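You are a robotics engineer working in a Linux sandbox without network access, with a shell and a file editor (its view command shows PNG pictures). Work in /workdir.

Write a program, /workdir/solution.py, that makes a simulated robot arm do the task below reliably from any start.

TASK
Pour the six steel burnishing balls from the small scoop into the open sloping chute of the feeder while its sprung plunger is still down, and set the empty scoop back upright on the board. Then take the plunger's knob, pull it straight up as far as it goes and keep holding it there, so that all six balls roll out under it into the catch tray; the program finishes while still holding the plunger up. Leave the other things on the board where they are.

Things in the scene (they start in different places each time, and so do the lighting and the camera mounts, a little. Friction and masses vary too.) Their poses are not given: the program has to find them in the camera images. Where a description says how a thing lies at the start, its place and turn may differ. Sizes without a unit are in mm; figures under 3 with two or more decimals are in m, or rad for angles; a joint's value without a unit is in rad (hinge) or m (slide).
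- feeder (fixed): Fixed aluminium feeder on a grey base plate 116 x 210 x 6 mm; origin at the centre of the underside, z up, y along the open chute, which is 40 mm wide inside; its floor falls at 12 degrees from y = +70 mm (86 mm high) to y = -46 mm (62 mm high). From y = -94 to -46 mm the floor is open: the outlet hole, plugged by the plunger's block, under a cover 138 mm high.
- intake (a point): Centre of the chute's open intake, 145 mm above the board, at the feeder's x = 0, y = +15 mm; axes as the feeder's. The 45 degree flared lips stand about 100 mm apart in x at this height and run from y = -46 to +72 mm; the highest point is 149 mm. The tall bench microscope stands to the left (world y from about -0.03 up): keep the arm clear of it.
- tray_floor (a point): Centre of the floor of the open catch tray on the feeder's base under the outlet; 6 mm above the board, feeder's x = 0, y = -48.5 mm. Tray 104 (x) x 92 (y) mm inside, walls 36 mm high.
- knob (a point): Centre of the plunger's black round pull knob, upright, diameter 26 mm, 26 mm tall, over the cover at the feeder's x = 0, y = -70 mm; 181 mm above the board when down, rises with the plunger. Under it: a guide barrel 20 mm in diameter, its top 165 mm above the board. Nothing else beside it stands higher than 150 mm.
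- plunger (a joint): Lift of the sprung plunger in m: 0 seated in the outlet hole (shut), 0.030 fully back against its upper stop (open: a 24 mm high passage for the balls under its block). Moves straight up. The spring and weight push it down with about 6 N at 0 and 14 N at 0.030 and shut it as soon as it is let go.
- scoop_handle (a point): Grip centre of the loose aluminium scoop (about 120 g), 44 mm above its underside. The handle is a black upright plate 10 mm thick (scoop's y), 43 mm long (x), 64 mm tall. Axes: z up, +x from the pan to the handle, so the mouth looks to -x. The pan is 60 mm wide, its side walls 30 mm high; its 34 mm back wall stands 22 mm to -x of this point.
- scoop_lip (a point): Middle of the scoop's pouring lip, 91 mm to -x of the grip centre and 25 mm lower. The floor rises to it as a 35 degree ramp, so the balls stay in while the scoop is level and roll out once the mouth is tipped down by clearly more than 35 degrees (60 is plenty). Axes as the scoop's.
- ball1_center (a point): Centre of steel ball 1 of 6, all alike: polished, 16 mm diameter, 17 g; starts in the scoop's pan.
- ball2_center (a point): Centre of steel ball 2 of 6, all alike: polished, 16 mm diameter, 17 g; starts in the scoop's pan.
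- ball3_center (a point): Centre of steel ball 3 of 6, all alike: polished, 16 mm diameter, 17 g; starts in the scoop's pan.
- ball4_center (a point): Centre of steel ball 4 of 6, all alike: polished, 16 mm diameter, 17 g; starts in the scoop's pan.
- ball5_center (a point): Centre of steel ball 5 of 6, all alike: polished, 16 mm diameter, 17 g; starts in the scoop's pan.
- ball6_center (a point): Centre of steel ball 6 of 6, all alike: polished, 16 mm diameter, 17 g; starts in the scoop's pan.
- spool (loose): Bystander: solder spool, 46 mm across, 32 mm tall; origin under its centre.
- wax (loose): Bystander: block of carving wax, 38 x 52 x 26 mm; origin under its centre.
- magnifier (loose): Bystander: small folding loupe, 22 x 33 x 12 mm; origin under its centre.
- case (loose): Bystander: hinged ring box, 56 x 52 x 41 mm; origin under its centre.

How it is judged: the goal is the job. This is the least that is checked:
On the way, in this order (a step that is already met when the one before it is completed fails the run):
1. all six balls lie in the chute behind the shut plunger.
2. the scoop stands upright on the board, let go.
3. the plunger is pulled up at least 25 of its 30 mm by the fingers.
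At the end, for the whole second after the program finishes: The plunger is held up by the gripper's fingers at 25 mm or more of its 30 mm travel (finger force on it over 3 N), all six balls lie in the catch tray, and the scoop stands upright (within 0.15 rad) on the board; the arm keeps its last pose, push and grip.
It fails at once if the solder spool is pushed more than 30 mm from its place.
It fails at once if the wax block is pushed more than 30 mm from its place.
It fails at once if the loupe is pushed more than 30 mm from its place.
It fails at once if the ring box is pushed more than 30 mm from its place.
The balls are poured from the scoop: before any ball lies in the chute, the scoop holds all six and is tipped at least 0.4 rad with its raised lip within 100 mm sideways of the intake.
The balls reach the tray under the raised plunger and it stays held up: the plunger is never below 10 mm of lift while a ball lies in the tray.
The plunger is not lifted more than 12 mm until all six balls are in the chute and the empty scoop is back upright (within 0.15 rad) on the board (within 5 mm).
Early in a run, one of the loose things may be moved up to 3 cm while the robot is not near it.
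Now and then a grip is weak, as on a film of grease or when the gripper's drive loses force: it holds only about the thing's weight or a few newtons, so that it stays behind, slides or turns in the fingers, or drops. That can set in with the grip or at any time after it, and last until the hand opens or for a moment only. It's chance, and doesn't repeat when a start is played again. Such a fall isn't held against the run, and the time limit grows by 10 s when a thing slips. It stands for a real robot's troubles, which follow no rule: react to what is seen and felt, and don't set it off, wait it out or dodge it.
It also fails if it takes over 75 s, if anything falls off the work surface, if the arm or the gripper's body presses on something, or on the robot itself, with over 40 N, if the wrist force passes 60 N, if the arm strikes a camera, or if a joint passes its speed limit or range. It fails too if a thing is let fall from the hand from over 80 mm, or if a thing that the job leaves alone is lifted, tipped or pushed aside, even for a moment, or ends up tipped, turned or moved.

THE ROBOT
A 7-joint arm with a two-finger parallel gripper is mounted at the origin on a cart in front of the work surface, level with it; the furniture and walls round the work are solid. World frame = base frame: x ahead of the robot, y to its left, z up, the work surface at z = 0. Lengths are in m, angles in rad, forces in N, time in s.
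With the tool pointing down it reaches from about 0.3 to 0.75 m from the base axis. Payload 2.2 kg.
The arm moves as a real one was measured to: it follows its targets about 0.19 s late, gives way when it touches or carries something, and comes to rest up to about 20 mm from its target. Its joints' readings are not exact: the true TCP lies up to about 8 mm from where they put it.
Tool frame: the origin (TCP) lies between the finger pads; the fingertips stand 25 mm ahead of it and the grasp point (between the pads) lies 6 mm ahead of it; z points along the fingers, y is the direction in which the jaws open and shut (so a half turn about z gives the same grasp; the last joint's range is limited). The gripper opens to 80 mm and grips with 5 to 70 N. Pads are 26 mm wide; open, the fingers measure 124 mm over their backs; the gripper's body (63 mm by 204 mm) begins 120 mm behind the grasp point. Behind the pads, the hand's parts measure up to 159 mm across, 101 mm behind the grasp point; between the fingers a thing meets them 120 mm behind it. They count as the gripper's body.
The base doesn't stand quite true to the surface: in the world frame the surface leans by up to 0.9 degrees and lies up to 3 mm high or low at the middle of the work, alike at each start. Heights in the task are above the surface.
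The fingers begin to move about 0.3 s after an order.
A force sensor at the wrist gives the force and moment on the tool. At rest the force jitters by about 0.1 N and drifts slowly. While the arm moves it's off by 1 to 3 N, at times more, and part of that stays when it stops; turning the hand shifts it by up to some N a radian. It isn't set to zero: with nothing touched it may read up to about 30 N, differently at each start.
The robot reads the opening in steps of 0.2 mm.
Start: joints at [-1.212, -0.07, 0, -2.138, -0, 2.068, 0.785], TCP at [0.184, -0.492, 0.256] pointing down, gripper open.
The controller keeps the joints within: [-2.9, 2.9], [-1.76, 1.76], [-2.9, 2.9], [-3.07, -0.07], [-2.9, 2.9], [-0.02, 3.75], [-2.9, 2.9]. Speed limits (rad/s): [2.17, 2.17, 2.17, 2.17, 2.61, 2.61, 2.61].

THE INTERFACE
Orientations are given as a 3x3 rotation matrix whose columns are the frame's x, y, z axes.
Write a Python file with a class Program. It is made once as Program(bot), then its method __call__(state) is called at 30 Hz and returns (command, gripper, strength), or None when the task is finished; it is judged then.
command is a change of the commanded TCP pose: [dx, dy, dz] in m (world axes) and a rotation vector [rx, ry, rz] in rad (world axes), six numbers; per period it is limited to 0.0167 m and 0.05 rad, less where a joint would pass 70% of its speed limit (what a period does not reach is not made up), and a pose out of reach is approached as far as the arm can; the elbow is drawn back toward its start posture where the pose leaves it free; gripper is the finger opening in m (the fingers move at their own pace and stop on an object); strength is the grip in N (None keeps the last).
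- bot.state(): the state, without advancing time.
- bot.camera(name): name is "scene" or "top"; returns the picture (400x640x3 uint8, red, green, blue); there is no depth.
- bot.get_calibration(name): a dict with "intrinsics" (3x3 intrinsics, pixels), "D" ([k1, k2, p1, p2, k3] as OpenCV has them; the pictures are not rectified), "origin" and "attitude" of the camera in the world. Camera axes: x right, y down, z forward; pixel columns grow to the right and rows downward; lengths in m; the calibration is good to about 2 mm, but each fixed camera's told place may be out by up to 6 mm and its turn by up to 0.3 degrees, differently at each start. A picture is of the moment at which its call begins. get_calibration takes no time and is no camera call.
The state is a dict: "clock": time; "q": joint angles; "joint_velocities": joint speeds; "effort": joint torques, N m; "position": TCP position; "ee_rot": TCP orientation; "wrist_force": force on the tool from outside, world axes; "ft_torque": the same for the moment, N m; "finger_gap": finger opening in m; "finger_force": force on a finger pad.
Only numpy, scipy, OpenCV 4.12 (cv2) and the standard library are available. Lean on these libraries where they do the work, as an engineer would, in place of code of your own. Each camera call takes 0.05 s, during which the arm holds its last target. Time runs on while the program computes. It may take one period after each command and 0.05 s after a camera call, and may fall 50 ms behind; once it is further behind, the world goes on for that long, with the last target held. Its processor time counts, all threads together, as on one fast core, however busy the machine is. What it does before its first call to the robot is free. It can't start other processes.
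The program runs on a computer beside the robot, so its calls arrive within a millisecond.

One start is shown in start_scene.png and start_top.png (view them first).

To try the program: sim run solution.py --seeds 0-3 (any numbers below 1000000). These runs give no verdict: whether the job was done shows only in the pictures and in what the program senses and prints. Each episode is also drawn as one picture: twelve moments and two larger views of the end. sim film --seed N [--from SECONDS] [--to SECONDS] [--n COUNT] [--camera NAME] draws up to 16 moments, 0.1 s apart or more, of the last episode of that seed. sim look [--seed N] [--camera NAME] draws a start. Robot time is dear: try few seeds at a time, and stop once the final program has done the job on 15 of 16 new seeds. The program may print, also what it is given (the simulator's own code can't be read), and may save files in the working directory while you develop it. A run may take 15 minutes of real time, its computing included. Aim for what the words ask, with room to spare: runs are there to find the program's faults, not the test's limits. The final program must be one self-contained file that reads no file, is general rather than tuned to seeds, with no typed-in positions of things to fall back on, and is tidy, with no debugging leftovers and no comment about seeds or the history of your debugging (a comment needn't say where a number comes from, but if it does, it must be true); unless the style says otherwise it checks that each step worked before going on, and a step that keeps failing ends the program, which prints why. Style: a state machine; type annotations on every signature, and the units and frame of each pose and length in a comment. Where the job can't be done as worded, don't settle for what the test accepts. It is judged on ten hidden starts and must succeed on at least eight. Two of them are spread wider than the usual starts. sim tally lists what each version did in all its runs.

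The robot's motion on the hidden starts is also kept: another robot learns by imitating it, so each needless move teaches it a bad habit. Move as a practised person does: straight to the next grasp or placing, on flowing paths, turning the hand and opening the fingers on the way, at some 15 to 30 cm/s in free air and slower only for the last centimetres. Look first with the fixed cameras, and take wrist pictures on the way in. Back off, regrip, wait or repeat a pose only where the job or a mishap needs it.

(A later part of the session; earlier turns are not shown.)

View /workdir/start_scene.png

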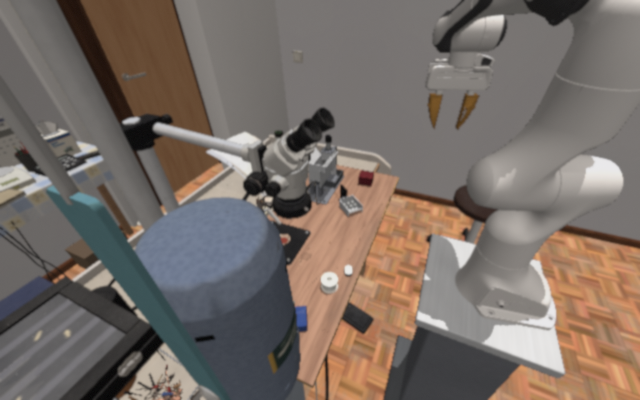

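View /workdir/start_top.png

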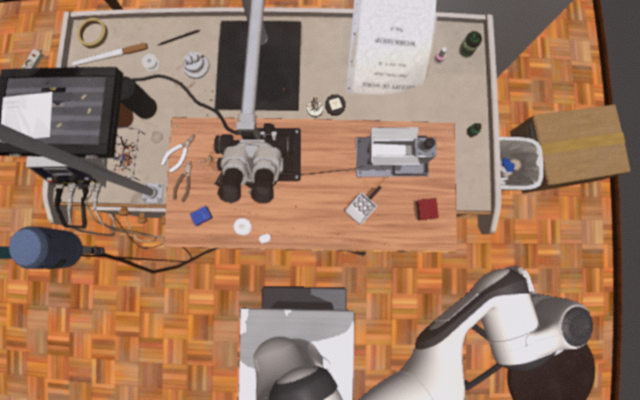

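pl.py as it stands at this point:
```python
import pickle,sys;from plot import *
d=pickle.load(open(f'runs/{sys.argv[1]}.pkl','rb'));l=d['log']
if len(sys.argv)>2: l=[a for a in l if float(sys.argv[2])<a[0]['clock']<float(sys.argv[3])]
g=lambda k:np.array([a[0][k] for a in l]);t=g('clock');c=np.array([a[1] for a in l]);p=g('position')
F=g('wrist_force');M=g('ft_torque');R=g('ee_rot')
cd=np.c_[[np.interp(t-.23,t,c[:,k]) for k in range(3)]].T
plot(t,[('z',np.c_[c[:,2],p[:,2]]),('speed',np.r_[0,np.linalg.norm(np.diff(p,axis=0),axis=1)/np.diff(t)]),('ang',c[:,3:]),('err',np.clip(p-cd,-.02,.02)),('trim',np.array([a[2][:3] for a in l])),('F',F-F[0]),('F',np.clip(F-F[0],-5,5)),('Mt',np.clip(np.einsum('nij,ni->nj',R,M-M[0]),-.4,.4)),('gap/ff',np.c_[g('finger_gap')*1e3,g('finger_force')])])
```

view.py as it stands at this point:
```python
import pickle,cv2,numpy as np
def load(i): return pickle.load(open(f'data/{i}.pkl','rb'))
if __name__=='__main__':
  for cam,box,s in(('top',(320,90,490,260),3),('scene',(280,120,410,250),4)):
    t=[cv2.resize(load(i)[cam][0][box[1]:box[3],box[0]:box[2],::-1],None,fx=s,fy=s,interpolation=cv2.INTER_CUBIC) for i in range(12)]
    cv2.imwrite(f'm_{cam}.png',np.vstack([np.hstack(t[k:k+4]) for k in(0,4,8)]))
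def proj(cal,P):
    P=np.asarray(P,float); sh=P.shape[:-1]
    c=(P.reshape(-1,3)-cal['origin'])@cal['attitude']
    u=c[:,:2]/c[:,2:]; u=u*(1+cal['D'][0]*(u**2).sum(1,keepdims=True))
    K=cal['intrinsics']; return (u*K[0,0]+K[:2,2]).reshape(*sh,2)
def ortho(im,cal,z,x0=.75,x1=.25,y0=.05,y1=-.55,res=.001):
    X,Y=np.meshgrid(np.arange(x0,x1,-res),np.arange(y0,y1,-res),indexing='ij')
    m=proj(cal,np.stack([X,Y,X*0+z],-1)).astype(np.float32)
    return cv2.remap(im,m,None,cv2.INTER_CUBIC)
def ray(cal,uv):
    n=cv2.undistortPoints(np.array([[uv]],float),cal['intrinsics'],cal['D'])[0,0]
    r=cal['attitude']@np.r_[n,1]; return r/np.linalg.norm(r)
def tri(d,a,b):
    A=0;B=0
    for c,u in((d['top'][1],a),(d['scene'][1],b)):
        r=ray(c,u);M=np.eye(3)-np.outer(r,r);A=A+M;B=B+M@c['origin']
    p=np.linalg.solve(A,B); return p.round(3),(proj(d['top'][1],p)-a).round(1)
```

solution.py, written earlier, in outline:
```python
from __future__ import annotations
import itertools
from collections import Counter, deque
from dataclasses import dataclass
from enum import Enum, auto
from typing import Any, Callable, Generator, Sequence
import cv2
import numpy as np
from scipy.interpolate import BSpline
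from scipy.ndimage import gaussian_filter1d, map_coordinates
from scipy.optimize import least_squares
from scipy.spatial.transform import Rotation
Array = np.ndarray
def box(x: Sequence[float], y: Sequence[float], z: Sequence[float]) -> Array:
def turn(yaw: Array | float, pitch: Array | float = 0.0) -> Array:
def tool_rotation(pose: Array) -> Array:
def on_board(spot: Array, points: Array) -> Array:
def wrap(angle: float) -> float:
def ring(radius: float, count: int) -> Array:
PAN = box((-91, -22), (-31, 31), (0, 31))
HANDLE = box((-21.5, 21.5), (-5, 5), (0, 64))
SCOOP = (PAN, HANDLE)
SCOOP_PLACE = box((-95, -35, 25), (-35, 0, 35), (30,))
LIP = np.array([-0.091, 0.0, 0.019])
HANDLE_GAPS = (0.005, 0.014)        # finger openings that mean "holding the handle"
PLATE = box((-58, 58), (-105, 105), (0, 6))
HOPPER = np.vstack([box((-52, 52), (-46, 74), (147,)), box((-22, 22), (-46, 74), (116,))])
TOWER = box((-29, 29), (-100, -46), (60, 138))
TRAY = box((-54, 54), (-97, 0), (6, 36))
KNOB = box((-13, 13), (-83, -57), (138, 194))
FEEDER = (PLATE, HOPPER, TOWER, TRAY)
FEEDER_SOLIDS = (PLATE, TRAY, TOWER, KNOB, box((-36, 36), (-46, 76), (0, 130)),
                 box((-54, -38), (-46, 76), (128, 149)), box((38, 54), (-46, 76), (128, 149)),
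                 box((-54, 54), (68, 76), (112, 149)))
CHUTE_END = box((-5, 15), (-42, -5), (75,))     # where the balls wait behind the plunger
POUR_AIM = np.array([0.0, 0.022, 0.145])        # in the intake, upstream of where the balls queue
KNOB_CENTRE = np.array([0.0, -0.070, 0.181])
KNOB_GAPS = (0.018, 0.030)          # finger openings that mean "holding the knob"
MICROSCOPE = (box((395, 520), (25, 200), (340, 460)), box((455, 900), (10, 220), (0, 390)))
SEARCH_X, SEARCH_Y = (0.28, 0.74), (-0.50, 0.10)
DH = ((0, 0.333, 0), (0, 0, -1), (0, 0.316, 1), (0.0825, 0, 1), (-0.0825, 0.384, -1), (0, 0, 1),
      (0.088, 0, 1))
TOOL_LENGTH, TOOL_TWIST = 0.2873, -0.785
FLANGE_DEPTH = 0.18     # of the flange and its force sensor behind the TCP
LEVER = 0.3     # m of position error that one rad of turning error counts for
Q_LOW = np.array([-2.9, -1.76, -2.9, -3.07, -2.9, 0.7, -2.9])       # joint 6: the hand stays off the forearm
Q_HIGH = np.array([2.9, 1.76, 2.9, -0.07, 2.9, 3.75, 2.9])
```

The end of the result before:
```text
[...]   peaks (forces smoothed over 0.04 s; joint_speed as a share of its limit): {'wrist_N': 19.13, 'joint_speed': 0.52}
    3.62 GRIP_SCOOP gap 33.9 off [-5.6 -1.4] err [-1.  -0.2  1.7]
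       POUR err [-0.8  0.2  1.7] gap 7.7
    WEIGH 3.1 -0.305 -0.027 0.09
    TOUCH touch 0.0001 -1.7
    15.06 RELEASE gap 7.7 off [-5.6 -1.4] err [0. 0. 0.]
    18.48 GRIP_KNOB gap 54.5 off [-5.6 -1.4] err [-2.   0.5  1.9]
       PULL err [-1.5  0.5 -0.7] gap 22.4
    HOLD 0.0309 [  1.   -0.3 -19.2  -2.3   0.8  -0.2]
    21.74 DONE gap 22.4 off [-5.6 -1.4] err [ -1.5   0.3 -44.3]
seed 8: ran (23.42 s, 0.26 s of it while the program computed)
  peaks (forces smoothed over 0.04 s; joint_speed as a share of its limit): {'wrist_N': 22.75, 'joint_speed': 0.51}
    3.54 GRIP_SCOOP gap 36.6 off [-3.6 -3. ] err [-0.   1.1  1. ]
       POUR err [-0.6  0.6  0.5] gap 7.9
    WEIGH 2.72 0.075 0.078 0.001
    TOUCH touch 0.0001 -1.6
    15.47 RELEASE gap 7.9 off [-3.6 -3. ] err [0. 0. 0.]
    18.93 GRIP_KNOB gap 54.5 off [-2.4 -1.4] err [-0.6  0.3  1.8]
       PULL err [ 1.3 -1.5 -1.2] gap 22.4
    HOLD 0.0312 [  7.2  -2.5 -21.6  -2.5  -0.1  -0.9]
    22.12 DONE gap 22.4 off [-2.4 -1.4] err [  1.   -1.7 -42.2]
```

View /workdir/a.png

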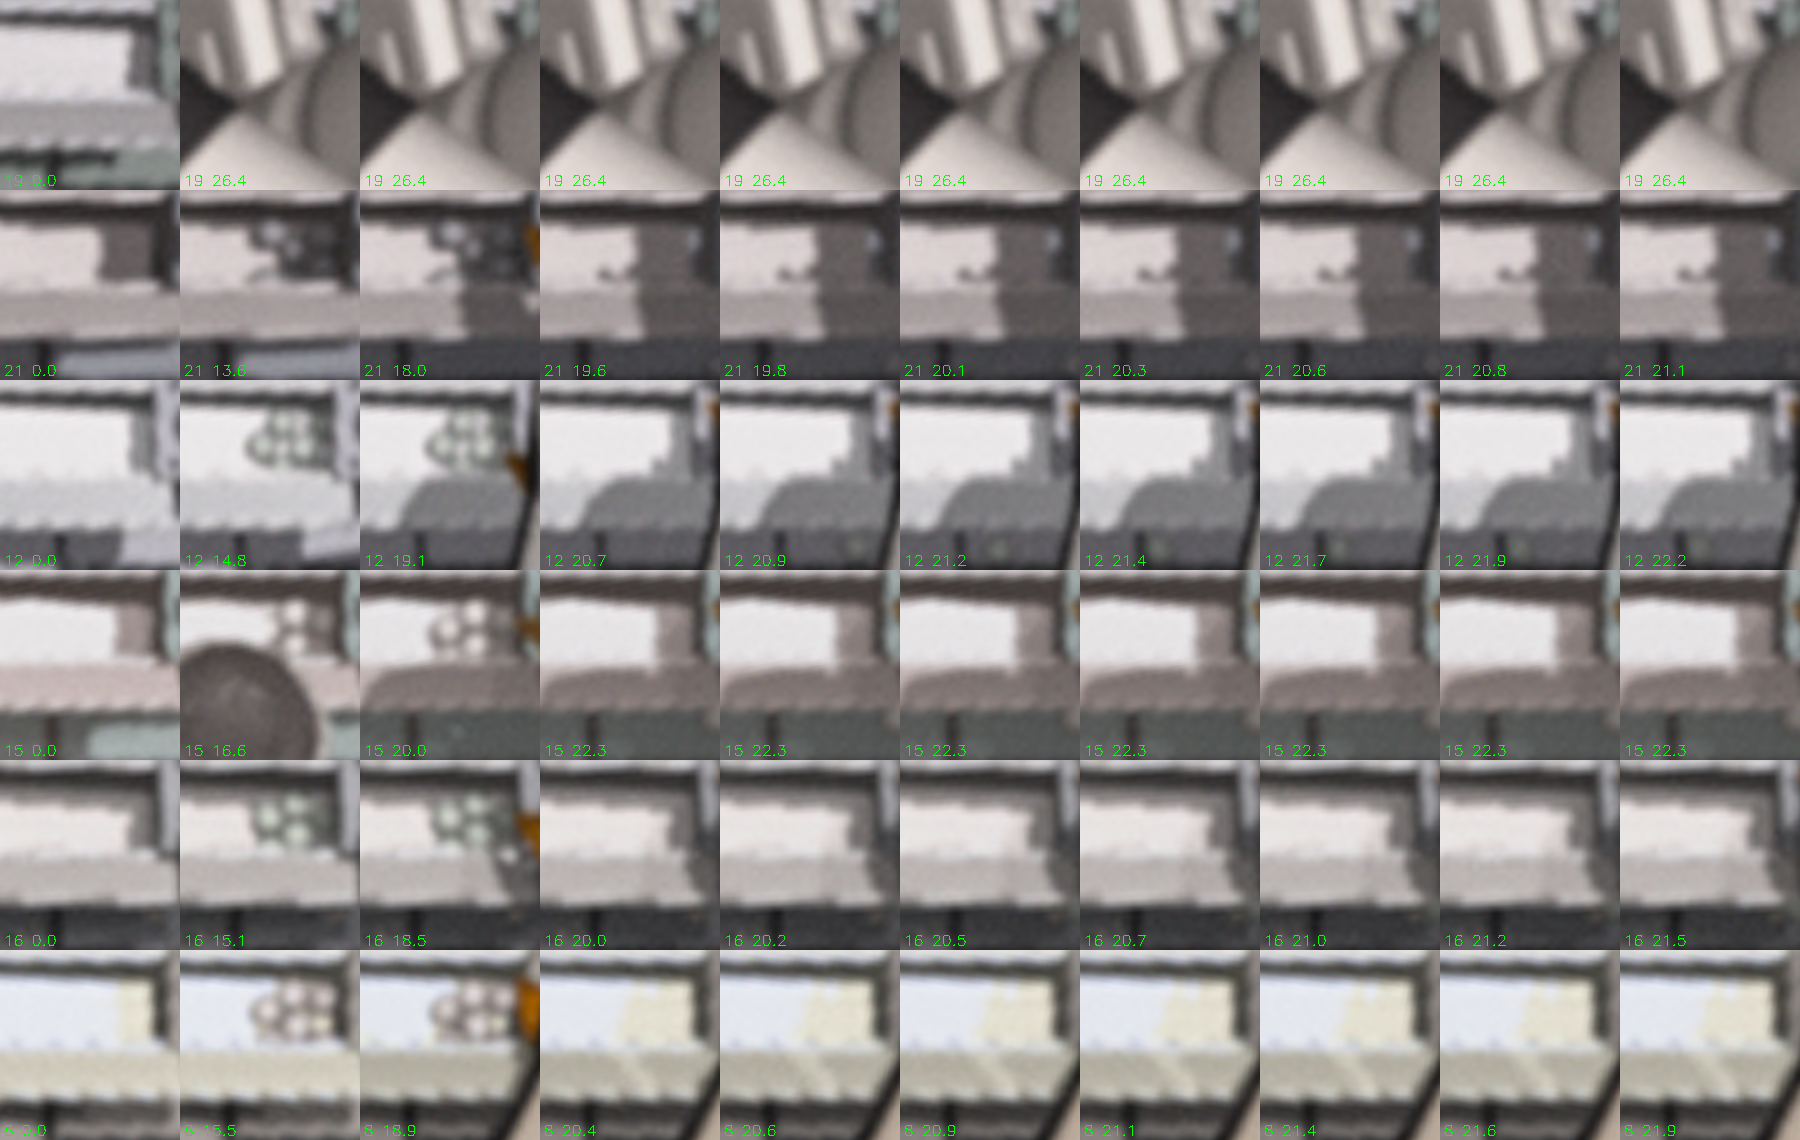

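```bash
cd /workdir; python3 pl.py 15; python3 - <<'E'
import pickle,numpy as np
l=pickle.load(open('runs/15.pkl','rb'))['log']
for s,g,t,n in l:
    if 4.9<s['clock']<7 or 20.1<s['clock']<20.6 or 21.3<s['clock']<21.8: print(round(s['clock'],2),n,round(s['finger_gap']*1e3,1),round(s['finger_force'],1),s['wrist_force'].round(1),s['position'].round(4))
l=pickle.load(open('runs/19.pkl','rb'))['log']
for s,g,t,n in l:
    if 2.8<s['clock']<3.3: print(round(s['clock'],2),n,round(s['finger_force'],1),(s['wrist_force']-l[0][0]['wrist_force']).round(1),(s['ft_torque']-l[80][0]['ft_torque']).round(2),s['position'].round(4),s['ee_rot'][:,2].round(2))
E
```

View /workdir/m.png

```text
4.93 GRIP_SCOOP 21.1 0.0 [-4.4 -4.7  6.3] [ 0.4994 -0.213   0.0621]
4.97 GRIP_SCOOP 17.7 0.3 [-4.5 -5.   6.5] [ 0.4993 -0.213   0.062 ]
5.0 GRIP_SCOOP 14.3 0.2 [-4.3 -4.5  6.9] [ 0.4993 -0.2131  0.062 ]
5.03 GRIP_SCOOP 11.1 0.2 [-4.5 -4.7  6.9] [ 0.4992 -0.2131  0.0619]
5.07 GRIP_SCOOP 7.9 41.7 [-5.  -4.4  7.8] [ 0.4994 -0.2132  0.0619]
5.1 POUR 7.7 69.9 [-5.6 -4.2  9.5] [ 0.4994 -0.2132  0.062 ]
5.13 POUR 7.7 69.9 [-5.5 -4.4  9.2] [ 0.4994 -0.2132  0.062 ]
5.17 POUR 7.7 69.9 [-5.2 -4.2  9.8] [ 0.4994 -0.2131  0.0619]
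5.2 POUR 7.7 69.9 [-5.3 -4.2 10. ] [ 0.4994 -0.2131  0.0619]
5.23 POUR 7.0 70.4 [-4.8 -4.7  8.1] [ 0.4994 -0.2131  0.0619]
5.27 REGRIP_SCOOP 8.5 21.9 [-5.2 -4.5  7.4] [ 0.4994 -0.2131  0.0619]
5.3 REGRIP_SCOOP 9.6 7.1 [-4.7 -4.3  7. ] [ 0.4994 -0.2132  0.0619]
5.33 REGRIP_SCOOP 9.8 4.6 [-4.8 -4.6  6.9] [ 0.4994 -0.2132  0.0619]
5.37 REGRIP_SCOOP 9.8 4.1 [-4.5 -4.7  7.2] [ 0.4994 -0.2132  0.0619]
5.4 REGRIP_SCOOP 9.8 4.0 [-4.5 -4.5  7. ] [ 0.4994 -0.2132  0.0618]
5.43 REGRIP_SCOOP 9.8 4.0 [-4.9 -4.5  6.8] [ 0.4994 -0.2133  0.0618]
5.47 REGRIP_SCOOP 9.8 4.0 [-5.  -4.3  7. ] [ 0.4994 -0.2134  0.0618]
5.5 REGRIP_SCOOP 9.8 4.0 [-5.  -4.3  6.8] [ 0.4994 -0.2135  0.0618]
5.53 REGRIP_SCOOP 9.8 4.0 [-5.1 -4.4  6.8] [ 0.4995 -0.2136  0.0618]
5.57 REGRIP_SCOOP 9.8 4.0 [-5.  -4.2  6.5] [ 0.4995 -0.2137  0.0618]
5.6 REGRIP_SCOOP 9.8 4.0 [-5.2 -4.6  6.4] [ 0.4996 -0.2138  0.0617]
5.63 REGRIP_SCOOP 9.8 4.0 [-5.1 -4.1  6.7] [ 0.4996 -0.2139  0.0617]
5.67 REGRIP_SCOOP 9.8 4.0 [-5.2 -4.3  6.6] [ 0.4996 -0.2139  0.0617]
5.7 REGRIP_SCOOP 9.8 4.0 [-5.1 -4.3  6.8] [ 0.4996 -0.214   0.0616]
5.73 REGRIP_SCOOP 9.8 4.0 [-5.2 -4.2  6.7] [ 0.4996 -0.2141  0.0616]
5.77 REGRIP_SCOOP 9.8 4.0 [-5.2 -4.5  6.8] [ 0.4996 -0.2141  0.0616]
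5.8 REGRIP_SCOOP 9.8 4.0 [-5.  -4.3  6.8] [ 0.4996 -0.2142  0.0616]
5.83 REGRIP_SCOOP 9.8 4.0 [-5.3 -4.2  6.8] [ 0.4996 -0.2142  0.0616]
5.87 REGRIP_SCOOP 9.8 4.0 [-5.2 -4.4  6.6] [ 0.4996 -0.2142  0.0616]
5.9 REGRIP_SCOOP 9.8 4.0 [-5.1 -4.3  6.7] [ 0.4996 -0.2143  0.0616]
5.93 REGRIP_SCOOP 9.8 4.0 [-5.3 -4.5  6.7] [ 0.4996 -0.2143  0.0615]
5.97 REGRIP_SCOOP 10.9 0.0 [-4.9 -4.5  6.3] [ 0.4997 -0.2143  0.0615]
6.0 REGRIP_SCOOP 13.2 0.0 [-5.3 -4.3  6.6] [ 0.4998 -0.2144  0.0615]
6.03 REGRIP_SCOOP 16.0 0.0 [-5.  -4.2  6.7] [ 0.4999 -0.2145  0.0616]
6.07 REGRIP_SCOOP 19.0 0.0 [-5.  -4.5  6.5] [ 0.5    -0.2146  0.0616]
6.1 GRIP_SCOOP 22.2 0.0 [-5.1 -4.8  6.4] [ 0.5001 -0.2146  0.0616]
6.13 GRIP_SCOOP 25.6 0.0 [-5.3 -4.6  6.6] [ 0.5002 -0.2147  0.0616]
6.17 GRIP_SCOOP 28.8 0.0 [-5.  -4.8  6.9] [ 0.5002 -0.2147  0.0616]
6.2 GRIP_SCOOP 32.2 0.0 [-5.2 -4.6  6.9] [ 0.5003 -0.2146  0.0616]
6.23 GRIP_SCOOP 35.4 0.0 [-4.8 -4.7  6.9] [ 0.5004 -0.2146  0.0616]
6.27 GRIP_SCOOP 37.7 0.0 [-4.7 -4.6  7.1] [ 0.5005 -0.2145  0.0616]
6.3 GRIP_SCOOP 39.0 0.0 [-5.1 -4.7  7. ] [ 0.5006 -0.2144  0.0616]
6.33 GRIP_SCOOP 39.4 0.0 [-5.  -4.3  6.8] [ 0.5006 -0.2143  0.0616]
6.37 GRIP_SCOOP 39.6 0.0 [-5.  -4.6  6.7] [ 0.5007 -0.2142  0.0615]
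6.4 GRIP_SCOOP 39.8 0.0 [-4.7 -5.   6.6] [ 0.5007 -0.2141  0.0615]
6.43 GRIP_SCOOP 38.8 0.0 [-4.9 -4.7  7. ] [ 0.5008 -0.214   0.0615]
6.47 GRIP_SCOOP 36.6 0.0 [-4.5 -4.8  6.3] [ 0.5009 -0.2139  0.0614]
6.5 GRIP_SCOOP 33.9 0.0 [-5.  -4.7  6.5] [ 0.5009 -0.2138  0.0614]
6.53 GRIP_SCOOP 30.7 0.0 [-5.2 -4.5  6.6] [ 0.5009 -0.2137  0.0614]
6.57 GRIP_SCOOP 27.5 0.0 [-5.2 -4.4  6.7] [ 0.501  -0.2136  0.0613]
6.6 GRIP_SCOOP 24.3 0.0 [-4.9 -4.6  6.7] [ 0.501  -0.2135  0.0613]
6.63 GRIP_SCOOP 21.1 0.0 [-4.9 -4.8  6.6] [ 0.501  -0.2135  0.0613]
6.67 GRIP_SCOOP 17.7 0.0 [-4.9 -4.7  6.6] [ 0.501  -0.2134  0.0612]
6.7 GRIP_SCOOP 14.3 0.0 [-4.7 -4.7  6.8] [ 0.501  -0.2133  0.0612]
6.73 GRIP_SCOOP 11.1 0.0 [-5.1 -4.4  6.7] [ 0.501  -0.2133  0.0612]
6.77 GRIP_SCOOP 7.9 38.7 [-5.3 -4.5  7.2] [ 0.501  -0.2133  0.0611]
6.8 POUR 6.8 70.0 [-5.2 -4.5  7.1] [ 0.501  -0.2133  0.0611]
6.83 POUR 6.8 70.0 [-5.3 -4.5  7.3] [ 0.501  -0.2133  0.0611]
6.87 POUR 6.8 70.0 [-5.2 -4.5  7.6] [ 0.501  -0.2133  0.0611]
6.9 POUR 6.8 70.0 [-5.  -4.7  7.8] [ 0.501  -0.2133  0.0611]
6.93 POUR 6.8 70.0 [-5.1 -4.6  7.9] [ 0.501  -0.2133  0.0611]
6.97 POUR 6.8 70.0 [-5.1 -4.5  7.8] [ 0.501  -0.2133  0.0611]
20.13 GRIP_KNOB 40.7 0.0 [-5.  -4.   6.3] [ 0.5954 -0.3461  0.189 ]
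20.17 GRIP_KNOB 37.3 0.0 [-5.  -4.5  6.5] [ 0.5952 -0.3462  0.1889]
20.2 GRIP_KNOB 34.1 0.0 [-5.2 -4.2  6.2] [ 0.5951 -0.3462  0.1888]
20.23 GRIP_KNOB 30.7 0.0 [-4.8 -4.4  6.3] [ 0.595  -0.3462  0.1888]
20.27 GRIP_KNOB 27.3 1.2 [-4.1 -4.1  6.1] [ 0.5949 -0.3462  0.1887]
20.3 GRIP_KNOB 24.1 6.7 [-1.6 -4.8  5.8] [ 0.5957 -0.3468  0.1888]
20.33 GRIP_KNOB 21.1 41.4 [-4.9 -4.3  7.6] [ 0.596  -0.3468  0.1888]
20.37 PULL 18.7 70.1 [-4.3 -4.3  6.3] [ 0.596  -0.3467  0.1888]
20.4 PULL 18.5 70.0 [-3.8 -4.5  5.8] [ 0.596  -0.3467  0.1888]
20.43 PULL 18.5 70.0 [-4.  -4.6  5.6] [ 0.596  -0.3467  0.1888]
20.47 PULL 18.5 70.0 [-3.4 -4.8  5.3] [ 0.596  -0.3467  0.1888]
20.5 PULL 18.5 70.0 [-3.3 -4.9  4.5] [ 0.596  -0.3466  0.1889]
20.53 PULL 18.5 70.0 [-3.1 -5.   3.8] [ 0.596  -0.3466  0.1889]
20.57 PULL 18.5 70.0 [-3.  -5.1  3.1] [ 0.596  -0.3466  0.1889]
21.33 PULL 18.5 70.0 [-4.7 -3.7 -6. ] [ 0.5962 -0.347   0.2167]
21.37 PULL 18.5 70.0 [-4.9 -3.4 -7.2] [ 0.5962 -0.3471  0.2181]
21.4 PULL 18.5 70.0 [-4.3 -3.  -7.2] [ 0.5962 -0.3471  0.2192]
21.43 PULL 18.3 70.0 [ -1.4  -2.6 -10.3] [ 0.5961 -0.3471  0.2197]
21.47 PULL 18.3 69.9 [-3.3 -2.9 -8.6] [ 0.5962 -0.3469  0.2199]
21.5 PULL 18.1 70.0 [ -2.6  -3.  -11.2] [ 0.5963 -0.3468  0.2202]
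21.53 PULL 18.1 70.0 [ -2.5  -2.7 -11.5] [ 0.5965 -0.3465  0.2205]
21.57 REGRIP_KNOB 17.9 70.0 [ -2.3  -2.4 -12.2] [ 0.5966 -0.3463  0.2208]
21.6 REGRIP_KNOB 17.9 70.0 [ -2.   -3.1 -12.7] [ 0.5966 -0.3462  0.221 ]
21.63 REGRIP_KNOB 17.9 70.0 [ -2.2  -3.1 -12.6] [ 0.5966 -0.3462  0.221 ]
21.67 REGRIP_KNOB 17.9 70.0 [ -2.1  -3.6 -10.9] [ 0.5966 -0.3461  0.2209]
21.7 REGRIP_KNOB 17.9 70.0 [-2.6 -4.6 -5.9] [ 0.5965 -0.346   0.2205]
21.73 REGRIP_KNOB 17.9 70.0 [-1.3 -4.5 -4.7] [ 0.5964 -0.346   0.2194]
21.77 REGRIP_KNOB 17.9 70.0 [-2.  -4.  -4.9] [ 0.5964 -0.346   0.2172]
2.83 REACH_SCOOP 0.0 [ 1.7  0.2 -0.7] [-1.12 -1.81 -0.94] [ 0.456  -0.1226  0.1363] [-0.02  0.34 -0.94]
2.87 REACH_SCOOP 0.0 [ 0.7  0.7 -0.6] [-1.11 -1.75 -0.93] [ 0.4566 -0.1196  0.1317] [-0.02  0.34 -0.94]
2.9 REACH_SCOOP 0.0 [ 0.6  0.7 -1. ] [-1.14 -1.74 -0.91] [ 0.4571 -0.1171  0.1275] [-0.02  0.35 -0.94]
2.93 REACH_SCOOP 0.4 [ 0.1 -0.3  0.1] [-1.12 -1.68 -0.9 ] [ 0.4575 -0.1151  0.1235] [-0.02  0.35 -0.94]
2.97 REACH_SCOOP 3.2 [-4.5  0.5  4.8] [-0.86 -0.91 -0.56] [ 0.4576 -0.1134  0.1197] [-0.02  0.35 -0.94]
3.0 REACH_SCOOP 4.0 [-6.1 -0.6  5.9] [-0.72 -0.55 -0.4 ] [ 0.4565 -0.1116  0.1162] [-0.02  0.35 -0.94]
3.03 REACH_SCOOP 3.3 [-4.  -0.   4.9] [-0.75 -0.69 -0.47] [ 0.4552 -0.1101  0.1129] [-0.03  0.35 -0.94]
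3.07 REACH_SCOOP 3.7 [-4.8 -1.   5.5] [-0.72 -0.73 -0.47] [ 0.4541 -0.1088  0.1098] [-0.03  0.35 -0.94]
3.1 BACK_OFF 9.3 [-9.6 -0.4 16.2] [-0.03 -0.06 -0.07] [ 0.4532 -0.1078  0.1069] [-0.03  0.35 -0.94]
3.13 BACK_OFF 9.9 [-11.4   0.3  17.5] [ 0.16 -0.04 -0.03] [ 0.4522 -0.1069  0.1051] [-0.03  0.35 -0.94]
3.17 BACK_OFF 10.4 [-11.5   0.3  18.7] [ 0.25 -0.09 -0.02] [ 0.4518 -0.1064  0.1042] [-0.03  0.35 -0.94]
3.2 BACK_OFF 11.0 [-11.4  -0.4  19. ] [ 0.13 -0.25 -0.09] [ 0.4518 -0.1062  0.1039] [-0.03  0.35 -0.94]
3.23 BACK_OFF 7.9 [-10.7   2.2  11.6] [0. 0. 0.] [ 0.452  -0.1066  0.1047] [-0.02  0.35 -0.94]
3.27 BACK_OFF 3.5 [-6.4  2.4  4. ] [-0.51 -0.6  -0.37] [ 0.4515 -0.1067  0.1056] [-0.02  0.35 -0.94]
```

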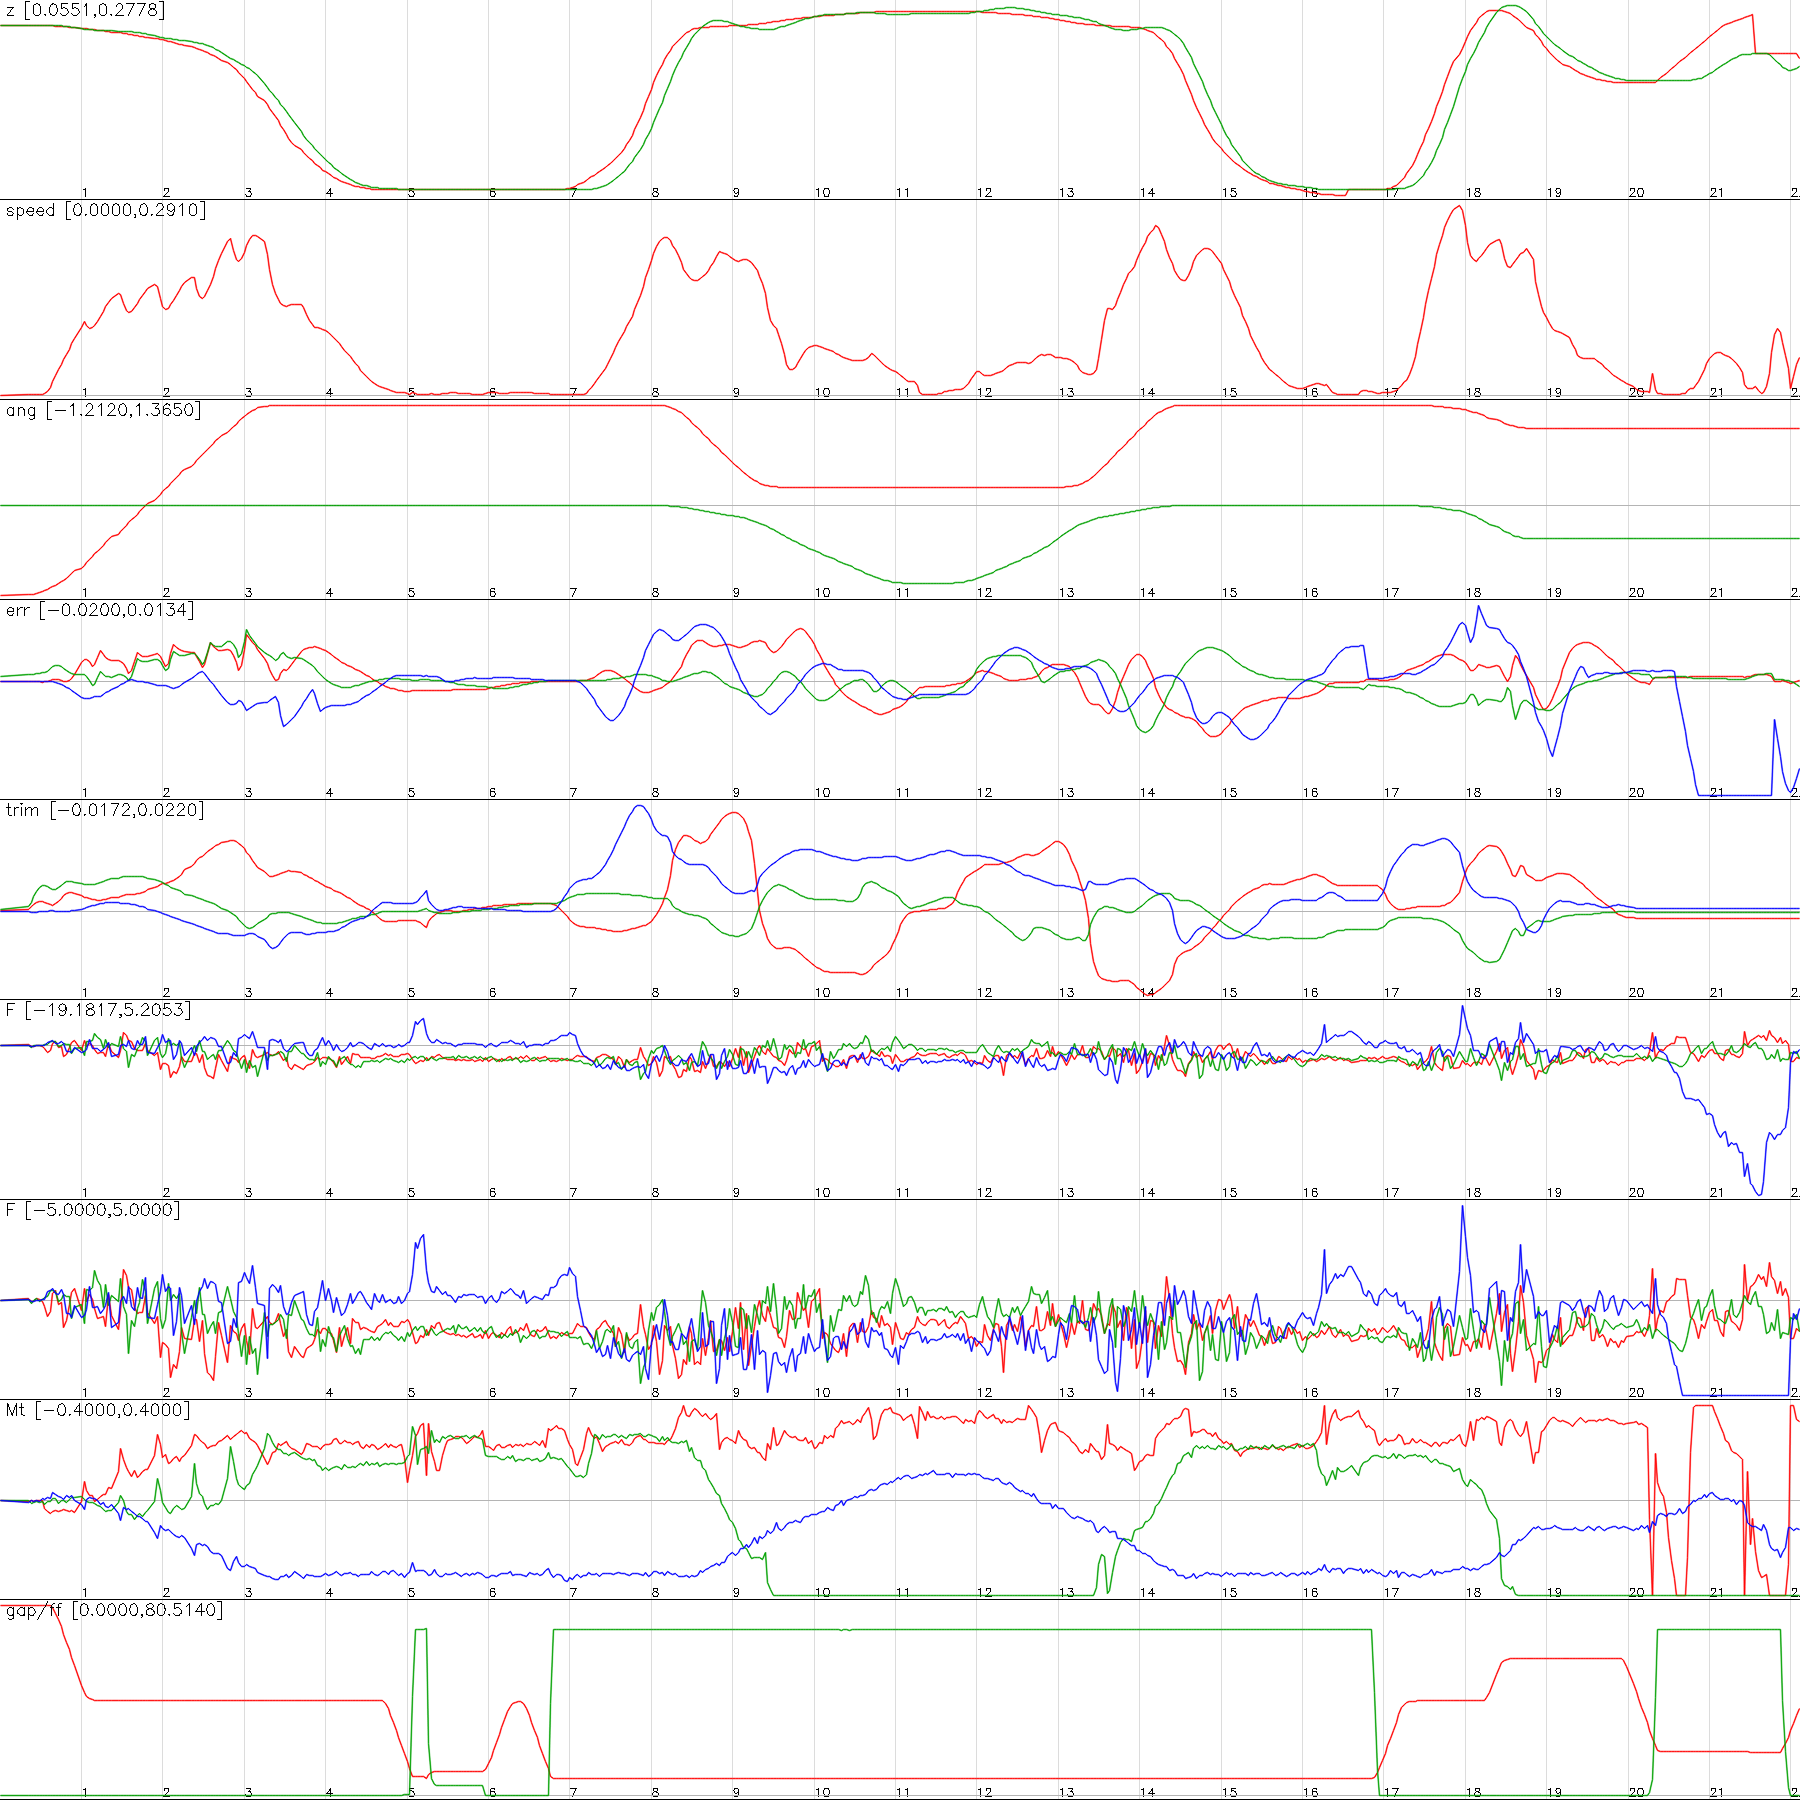

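```bash
cd /workdir; cat > cal.py <<'E'
import pickle,sys,glob
import solution as S
from solution import *
for f in ('13','10','16','21','12','8'):
    l=pickle.load(open(f'runs/{f}.pkl','rb'))['log']
    a=[x[0] for x in l if x[3]=='GRIP_KNOB'][1:7];b=[x[0] for x in l if x[3]=='HOLD'][5:]
    m=lambda L,k:np.mean([s[k] for s in L],0)
    F=m(b,'wrist_force')-m(a,'wrist_force');M=m(b,'ft_torque')-m(a,'ft_torque');z=b[-1]['ee_rot'][:,2];c=np.cross(z,F);print(f,F.round(1),M.round(2),'depth',round(c@M/(c@c),3))
    a=[x[0] for x in l if x[3]=='GRIP_SCOOP'][:6];z0=a[-1]['position'][2];b=[x[0] for x in l if x[3]=='POUR' and x[0]['clock']<7 and x[0]['position'][2]<z0+.04]
    print('   ',np.array([m(a,'wrist_force')[2]-s['wrist_force'][2] for s in b]).round(1),'\n   ',np.array([(s['position'][2]-z0)*1e3 for s in b]).round(0))
pics={f:[Picture(*x[1:4]) for x in pickle.load(open(f,'rb'))['pics'] if x[0]=='top' and x[4] not in('HOLD','DONE')] for f in glob.glob('runs/*.pkl')}
for h in(.365,.361,.357,.353):
  for r in(.032,.033,.034):
    S.CAP_CENTRE[2]=-h;S.CAP_RADIUS=r;e=[];mu=[]
    for f,P in pics.items():
        o=np.array([o for p in P if (o:=p.camera_offset()) is not None]);e.append(o-o.mean(0));mu.append(o.mean(0))
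    e=np.vstack(e);print(h,r,len(e),(e.std(0)*1e3).round(2),(abs(e).max(0)*1e3).round(1),(np.mean(mu,0)*1e3).round(1))
E
python3 cal.py
```

```text
13 [  6.3  -0.9 -20.7] [-2.   -0.07 -0.78] depth 0.287
    [ 1.2  0.9 -0.4 -1.3 -1.9 -1.7 -1.3 -1.2  0.3  1.1  1.6  2.3  2.4  2.
  2.4  2.9  2.6  2.8  2.3  2.8  3.4  3.1  3.3  2.4  2.   2.5  2.4] 
    [-0. -0. -0. -0. -0. -0. -0. -0. -0. -0. -0. -0. -0.  0.  1.  1.  2.  4.
  6.  8. 11. 14. 17. 21. 25. 30. 35.]
10 [  5.   -1.2 -18.8] [-1.88  0.29 -0.6 ] depth 0.281
    [-1.7 -2.4 -3.1 -3.6 -3.2 -2.8 -2.1 -1.2 -0.2  0.6  1.5  2.3  2.6  3.1
  2.7  2.4  3.1  2.5  3.5  3.6  3.2  3.4  3.9  5.   3.5  3.8  3.3  3.1] 
    [-1. -1. -1. -1. -1. -1. -1. -1. -1. -1. -0. -0. -0. -0.  0.  1.  1.  3.
  4.  6.  9. 11. 15. 18. 23. 27. 32. 38.]
16 [  1.2  -0.3 -19.2] [-2.27  0.77 -0.21] depth 0.295
    [-1.5 -1.7 -1.7 -1.5 -1.7 -1.3 -1.7 -1.5 -1.5 -1.6 -0.6  0.2  0.7  1.5
  2.1  2.3  2.4  2.5  2.9  2.5  3.5  3.1  2.9  3.1  2.7  3.2  2.1  1.8
  2.2  3.6  3.2  2.1] 
    [-0. -0. -0. -0. -0. -0. -0. -0. -0. -0.  0.  0.  0.  0.  0.  0.  1.  1.
  2.  3.  4.  5.  7.  9. 12. 15. 18. 22. 26. 30. 35. 40.]
21 [  6.7  -2.1 -22.4] [-2.53 -0.08 -0.82] depth 0.294
    [-1.2 -1.9 -1.5 -1.7 -1.5 -1.   0.   1.2  1.9  2.5  2.1  2.5  2.5  2.5
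  2.6  2.5  2.5  2.6  3.5  3.7  3.7  3.4  3.7  2.   1.4  0.9  1.4  1.9
  2.5  2.4] 
    [-0. -0. -0. -0. -0. -0. -0. -0. -0. -0. -0.  0.  1.  1.  2.  3.  5.  6.
  8. 10. 12. 14. 17. 20. 22. 25. 28. 32. 35. 38.]
12 [  4.4  -0.7 -22.4] [-2.56  0.05 -0.63] depth 0.289
    [-0.1  0.7  1.2  2.   2.   2.1  2.2  1.9  2.1  2.1  2.1  2.2  2.5  2.7
  2.3  3.   2.5  3.1  1.8  2.6  2.7  2.7  1.8  2.5  2.1  2.4  2.9  2.6
  2.2  3.2] 
    [ 0.  0.  0.  0.  0.  0.  0.  0.  0.  1.  1.  1.  1.  1.  2.  3.  4.  5.
  7.  8. 10. 13. 15. 18. 21. 24. 27. 30. 34. 37.]
8 [  6.1  -1.8 -20.8] [-2.26  0.17 -0.76] depth 0.285
    [-0.1 -1.8 -2.8 -2.8 -2.4 -2.  -1.5 -0.6 -0.1  0.7  1.7  2.3  3.   2.6
  3.4  3.4  2.5  2.8  2.8  2.6  3.2  2.7  1.7  2.8  2.2  3.4  4.1  3.9
  3.4  1.5  2.3] 
    [-0. -0. -0. -0. -0. -0.  0.  0.  0.  0.  0.  0.  1.  1.  1.  2.  2.  4.
  5.  6.  8. 10. 13. 15. 18. 21. 24. 27. 31. 35. 39.]
0.365 0.032 108 [1.22 1.75] [3.4 4.7] [-2.3  2.9]
0.365 0.033 108 [1.06 2.09] [3.2 7.6] [-2.3  2.1]
0.365 0.034 108 [1.02 1.62] [3.2 8.2] [-2.2  0.4]
0.361 0.032 108 [0.86 1.57] [2.6 4.3] [-2.6  1.4]
0.361 0.033 108 [0.82 1.74] [2.8 6.3] [-2.6  0.7]
0.361 0.034 108 [0.92 1.55] [2.2 6.3] [-2.6 -0.9]
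0.357 0.032 110 [0.72 1.47] [2.2 4.2] [-3.  -0.1]
0.357 0.033 110 [0.74 1.76] [1.9 6.2] [-3.  -0.7]
0.357 0.034 110 [1.07 1.69] [3.  6.7] [-3.  -2.2]
0.353 0.032 111 [0.88 1.52] [2.3 3.9] [-3.3 -1.6]
0.353 0.033 111 [0.97 1.87] [2.5 6. ] [-3.3 -2.1]
0.353 0.034 111 [1.33 1.89] [3.9 6.2] [-3.3 -3.5]
```

```bash
cd /workdir; cat > moved.py <<'E'
import pickle,sys,glob
from solution import *
for f in sorted(glob.glob('runs/*.pkl')):
    d=pickle.load(open(f,'rb'));out={}
    for x in d['pics']:
        if x[0]!='top':continue
        p=Picture(*x[1:4]);X,Y=np.meshgrid(np.arange(.33,.52,.002),np.arange(-.45,.36,.002),indexing='ij')
        o=cv2.remap(x[1],p.project(np.stack([X,Y,X*0+.025],-1)).astype(np.float32),None,1).astype(float)+5
        ms={'box':(o[...,0]>2.2*o[...,1])&(Y<-.2),'wax':o[...,2]>1.6*o[...,0],'white':(o[...,2]>.8*o[...,0])&(o[...,1]>90)&(Y>.03)&(Y<.22)&(X<.42)}
        for k,m in ms.items():
            if m.sum()>60: out.setdefault(k,[]).append((x[3]['clock'],X[m].mean(),Y[m].mean(),m.sum()))
    s=''
    for k,v in out.items():
        v=np.array(v);v=v[abs(v[:,3]/v[0,3]-1)<.15];dd=np.linalg.norm(v[:,1:3]-v[0,1:3],axis=1)
        if dd.max()>.004: i=(dd>.004).argmax();s+=f' {k} {v[i-1,0]:.1f}-{v[i,0]:.1f} {dd[i]*1e3:.0f} end {dd[-1]*1e3:.0f}mm;'
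    print(f,s)
E
python3 moved.py
cat > still.py <<'E'
from solution import *
E
sed '/^class Program/,$d' solution.py > still.py; cat >> still.py <<'E'
class Program:
    def __init__(s,bot): s.bot=bot;s.ref=None;s.t=0
    def __call__(s,st):
        if st['clock']>5: return None
        if st['clock']>=s.t:
            s.t=st['clock']+.2;im=cv2.GaussianBlur(s.bot.camera('top')[110:260,160:470].astype(np.float32),(0,0),1.5)
            if s.ref is not None:
                m=np.abs(im-s.ref).max(2)>25
                if m.sum()>8: print(round(st['clock'],2),m.sum(),np.argwhere(m).mean(0).round()+[110,160])
            s.ref=im
        return np.zeros(6),.08,None
E
sim run still.py --seeds 100-107 | grep -v 'drawn\|peaks'
```

```text
runs/10.pkl 
runs/12.pkl 
runs/13.pkl 
runs/15.pkl 
runs/16.pkl 
runs/19.pkl 
runs/21.pkl 
runs/4.pkl 
runs/7.pkl 
runs/7b.pkl 
runs/8.pkl 
seed 100: ran (6.37 s)
seed 101: ran (6.37 s)
seed 102: ran (6.37 s)
seed 103: ran (6.37 s)
seed 104: ran (6.37 s)
seed 105: ran (6.37 s)
seed 106: ran (6.37 s)
seed 107: ran (6.37 s)
8 run
```

```bash
cd /workdir; cat > balls.py <<'E'
import pickle,sys,glob
from solution import *
from view import load
def score(p,f,ys=(-42,6)):
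    c=on_board(f,box(np.arange(-4,15,1.5),np.arange(*ys,1.5),(76,)))
    g=np.log(p.grey)
    mid=p.sample(g,c[:,None]+ring(.0015,4)).mean(1)
    rim=np.min([p.sample(g,c[:,None]+ring(r,12)) for r in(.0065,.008)],0)
    d=np.sort(mid[:,None]-rim,1)
    return d[:,1].max()
for f in sorted(glob.glob('runs/*.pkl')):
    d=pickle.load(open(f,'rb'));o=[]
    for x in d['pics']:
        if x[0]!='top':continue
        p=Picture(*x[1:4])
        if p.shows(on_board(d['feeder'],CHUTE_END)):o.append(f"{x[4][0]+x[4][-1]}:{score(p,d['feeder'])*100:.0f}")
    print(f,' '.join(o))
print([round(score(p:=Picture(*load(i)['top'],None),p.find_feeder())*100) for i in range(24)])
E
python3 balls.py
```

```text
runs/10.pkl SY:1 RP:1 RP:2 RP:1 RP:1 RP:1 RE:21 RB:21 RB:20 RB:21
runs/12.pkl SY:1 RP:1 RP:1 RP:1 RP:1 RP:1 RE:14 RB:15 RB:14 RB:14 RB:15 RB:14 RB:15 HD:1 HD:1 HD:1 HD:1 HD:1 HD:1 HD:1
runs/13.pkl SY:0 RP:1 RP:0 RP:0 RP:1 RP:1 RE:29 RB:30 RB:29 RB:30 RB:30 HD:3 HD:1 HD:1 HD:1 HD:1 HD:1 HD:1 HD:1 HD:4 HD:4 HD:4 HD:4 HD:4 HD:4 HD:3 HD:3
runs/15.pkl SY:1 RP:1 RP:1 RP:1 RP:1 RP:1 RB:16 RB:29 GB:30 RB:1 RB:1 RB:1 RB:1 RB:1
runs/16.pkl SY:1 RP:0 RP:1 RP:0 RP:1 RE:27 RB:27 RB:25 RB:26 RB:27 GB:26 HD:0 HD:1 HD:1 HD:0 HD:0 HD:0 HD:1
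runs/19.pkl SY:1 RP:1 RP:1 RP:1 SY:1 RP:1 RP:1 RP:1 SY:1 RP:1 RP:1 RP:1 SY:1 RP:1 RP:1 RP:1 SY:1 RP:1 RP:1 RP:1
runs/21.pkl SY:3 RP:1 RP:2 RP:3 RP:2 RP:1 RP:2 RE:31 RB:30 RB:32 RB:30 RB:29 RB:30 RB:30 GB:31 HD:11 HD:10 HD:11 HD:12 HD:11 HD:13 HD:12
runs/4.pkl SY:1 RP:1 RP:1 RP:1 RP:1 RE:24 RB:25 DE:1
runs/7.pkl SY:2 RP:1 RP:1 RP:1 RP:1 RE:23 DE:1
runs/7b.pkl SY:2 RP:1 RP:1 RP:1 RP:1 RE:23 DE:1
runs/8.pkl SY:1 RP:1 RP:1 RP:1 RP:1 RE:21 RB:22 RB:21 RB:22 RB:22 HD:2
[1, 2, 1, 1, 1, 1, 1, 2, 1, 0, 1, 2, 1, 0, 2, 1, 1, 1, 1, 1, 22, 3, 1, 4]
```

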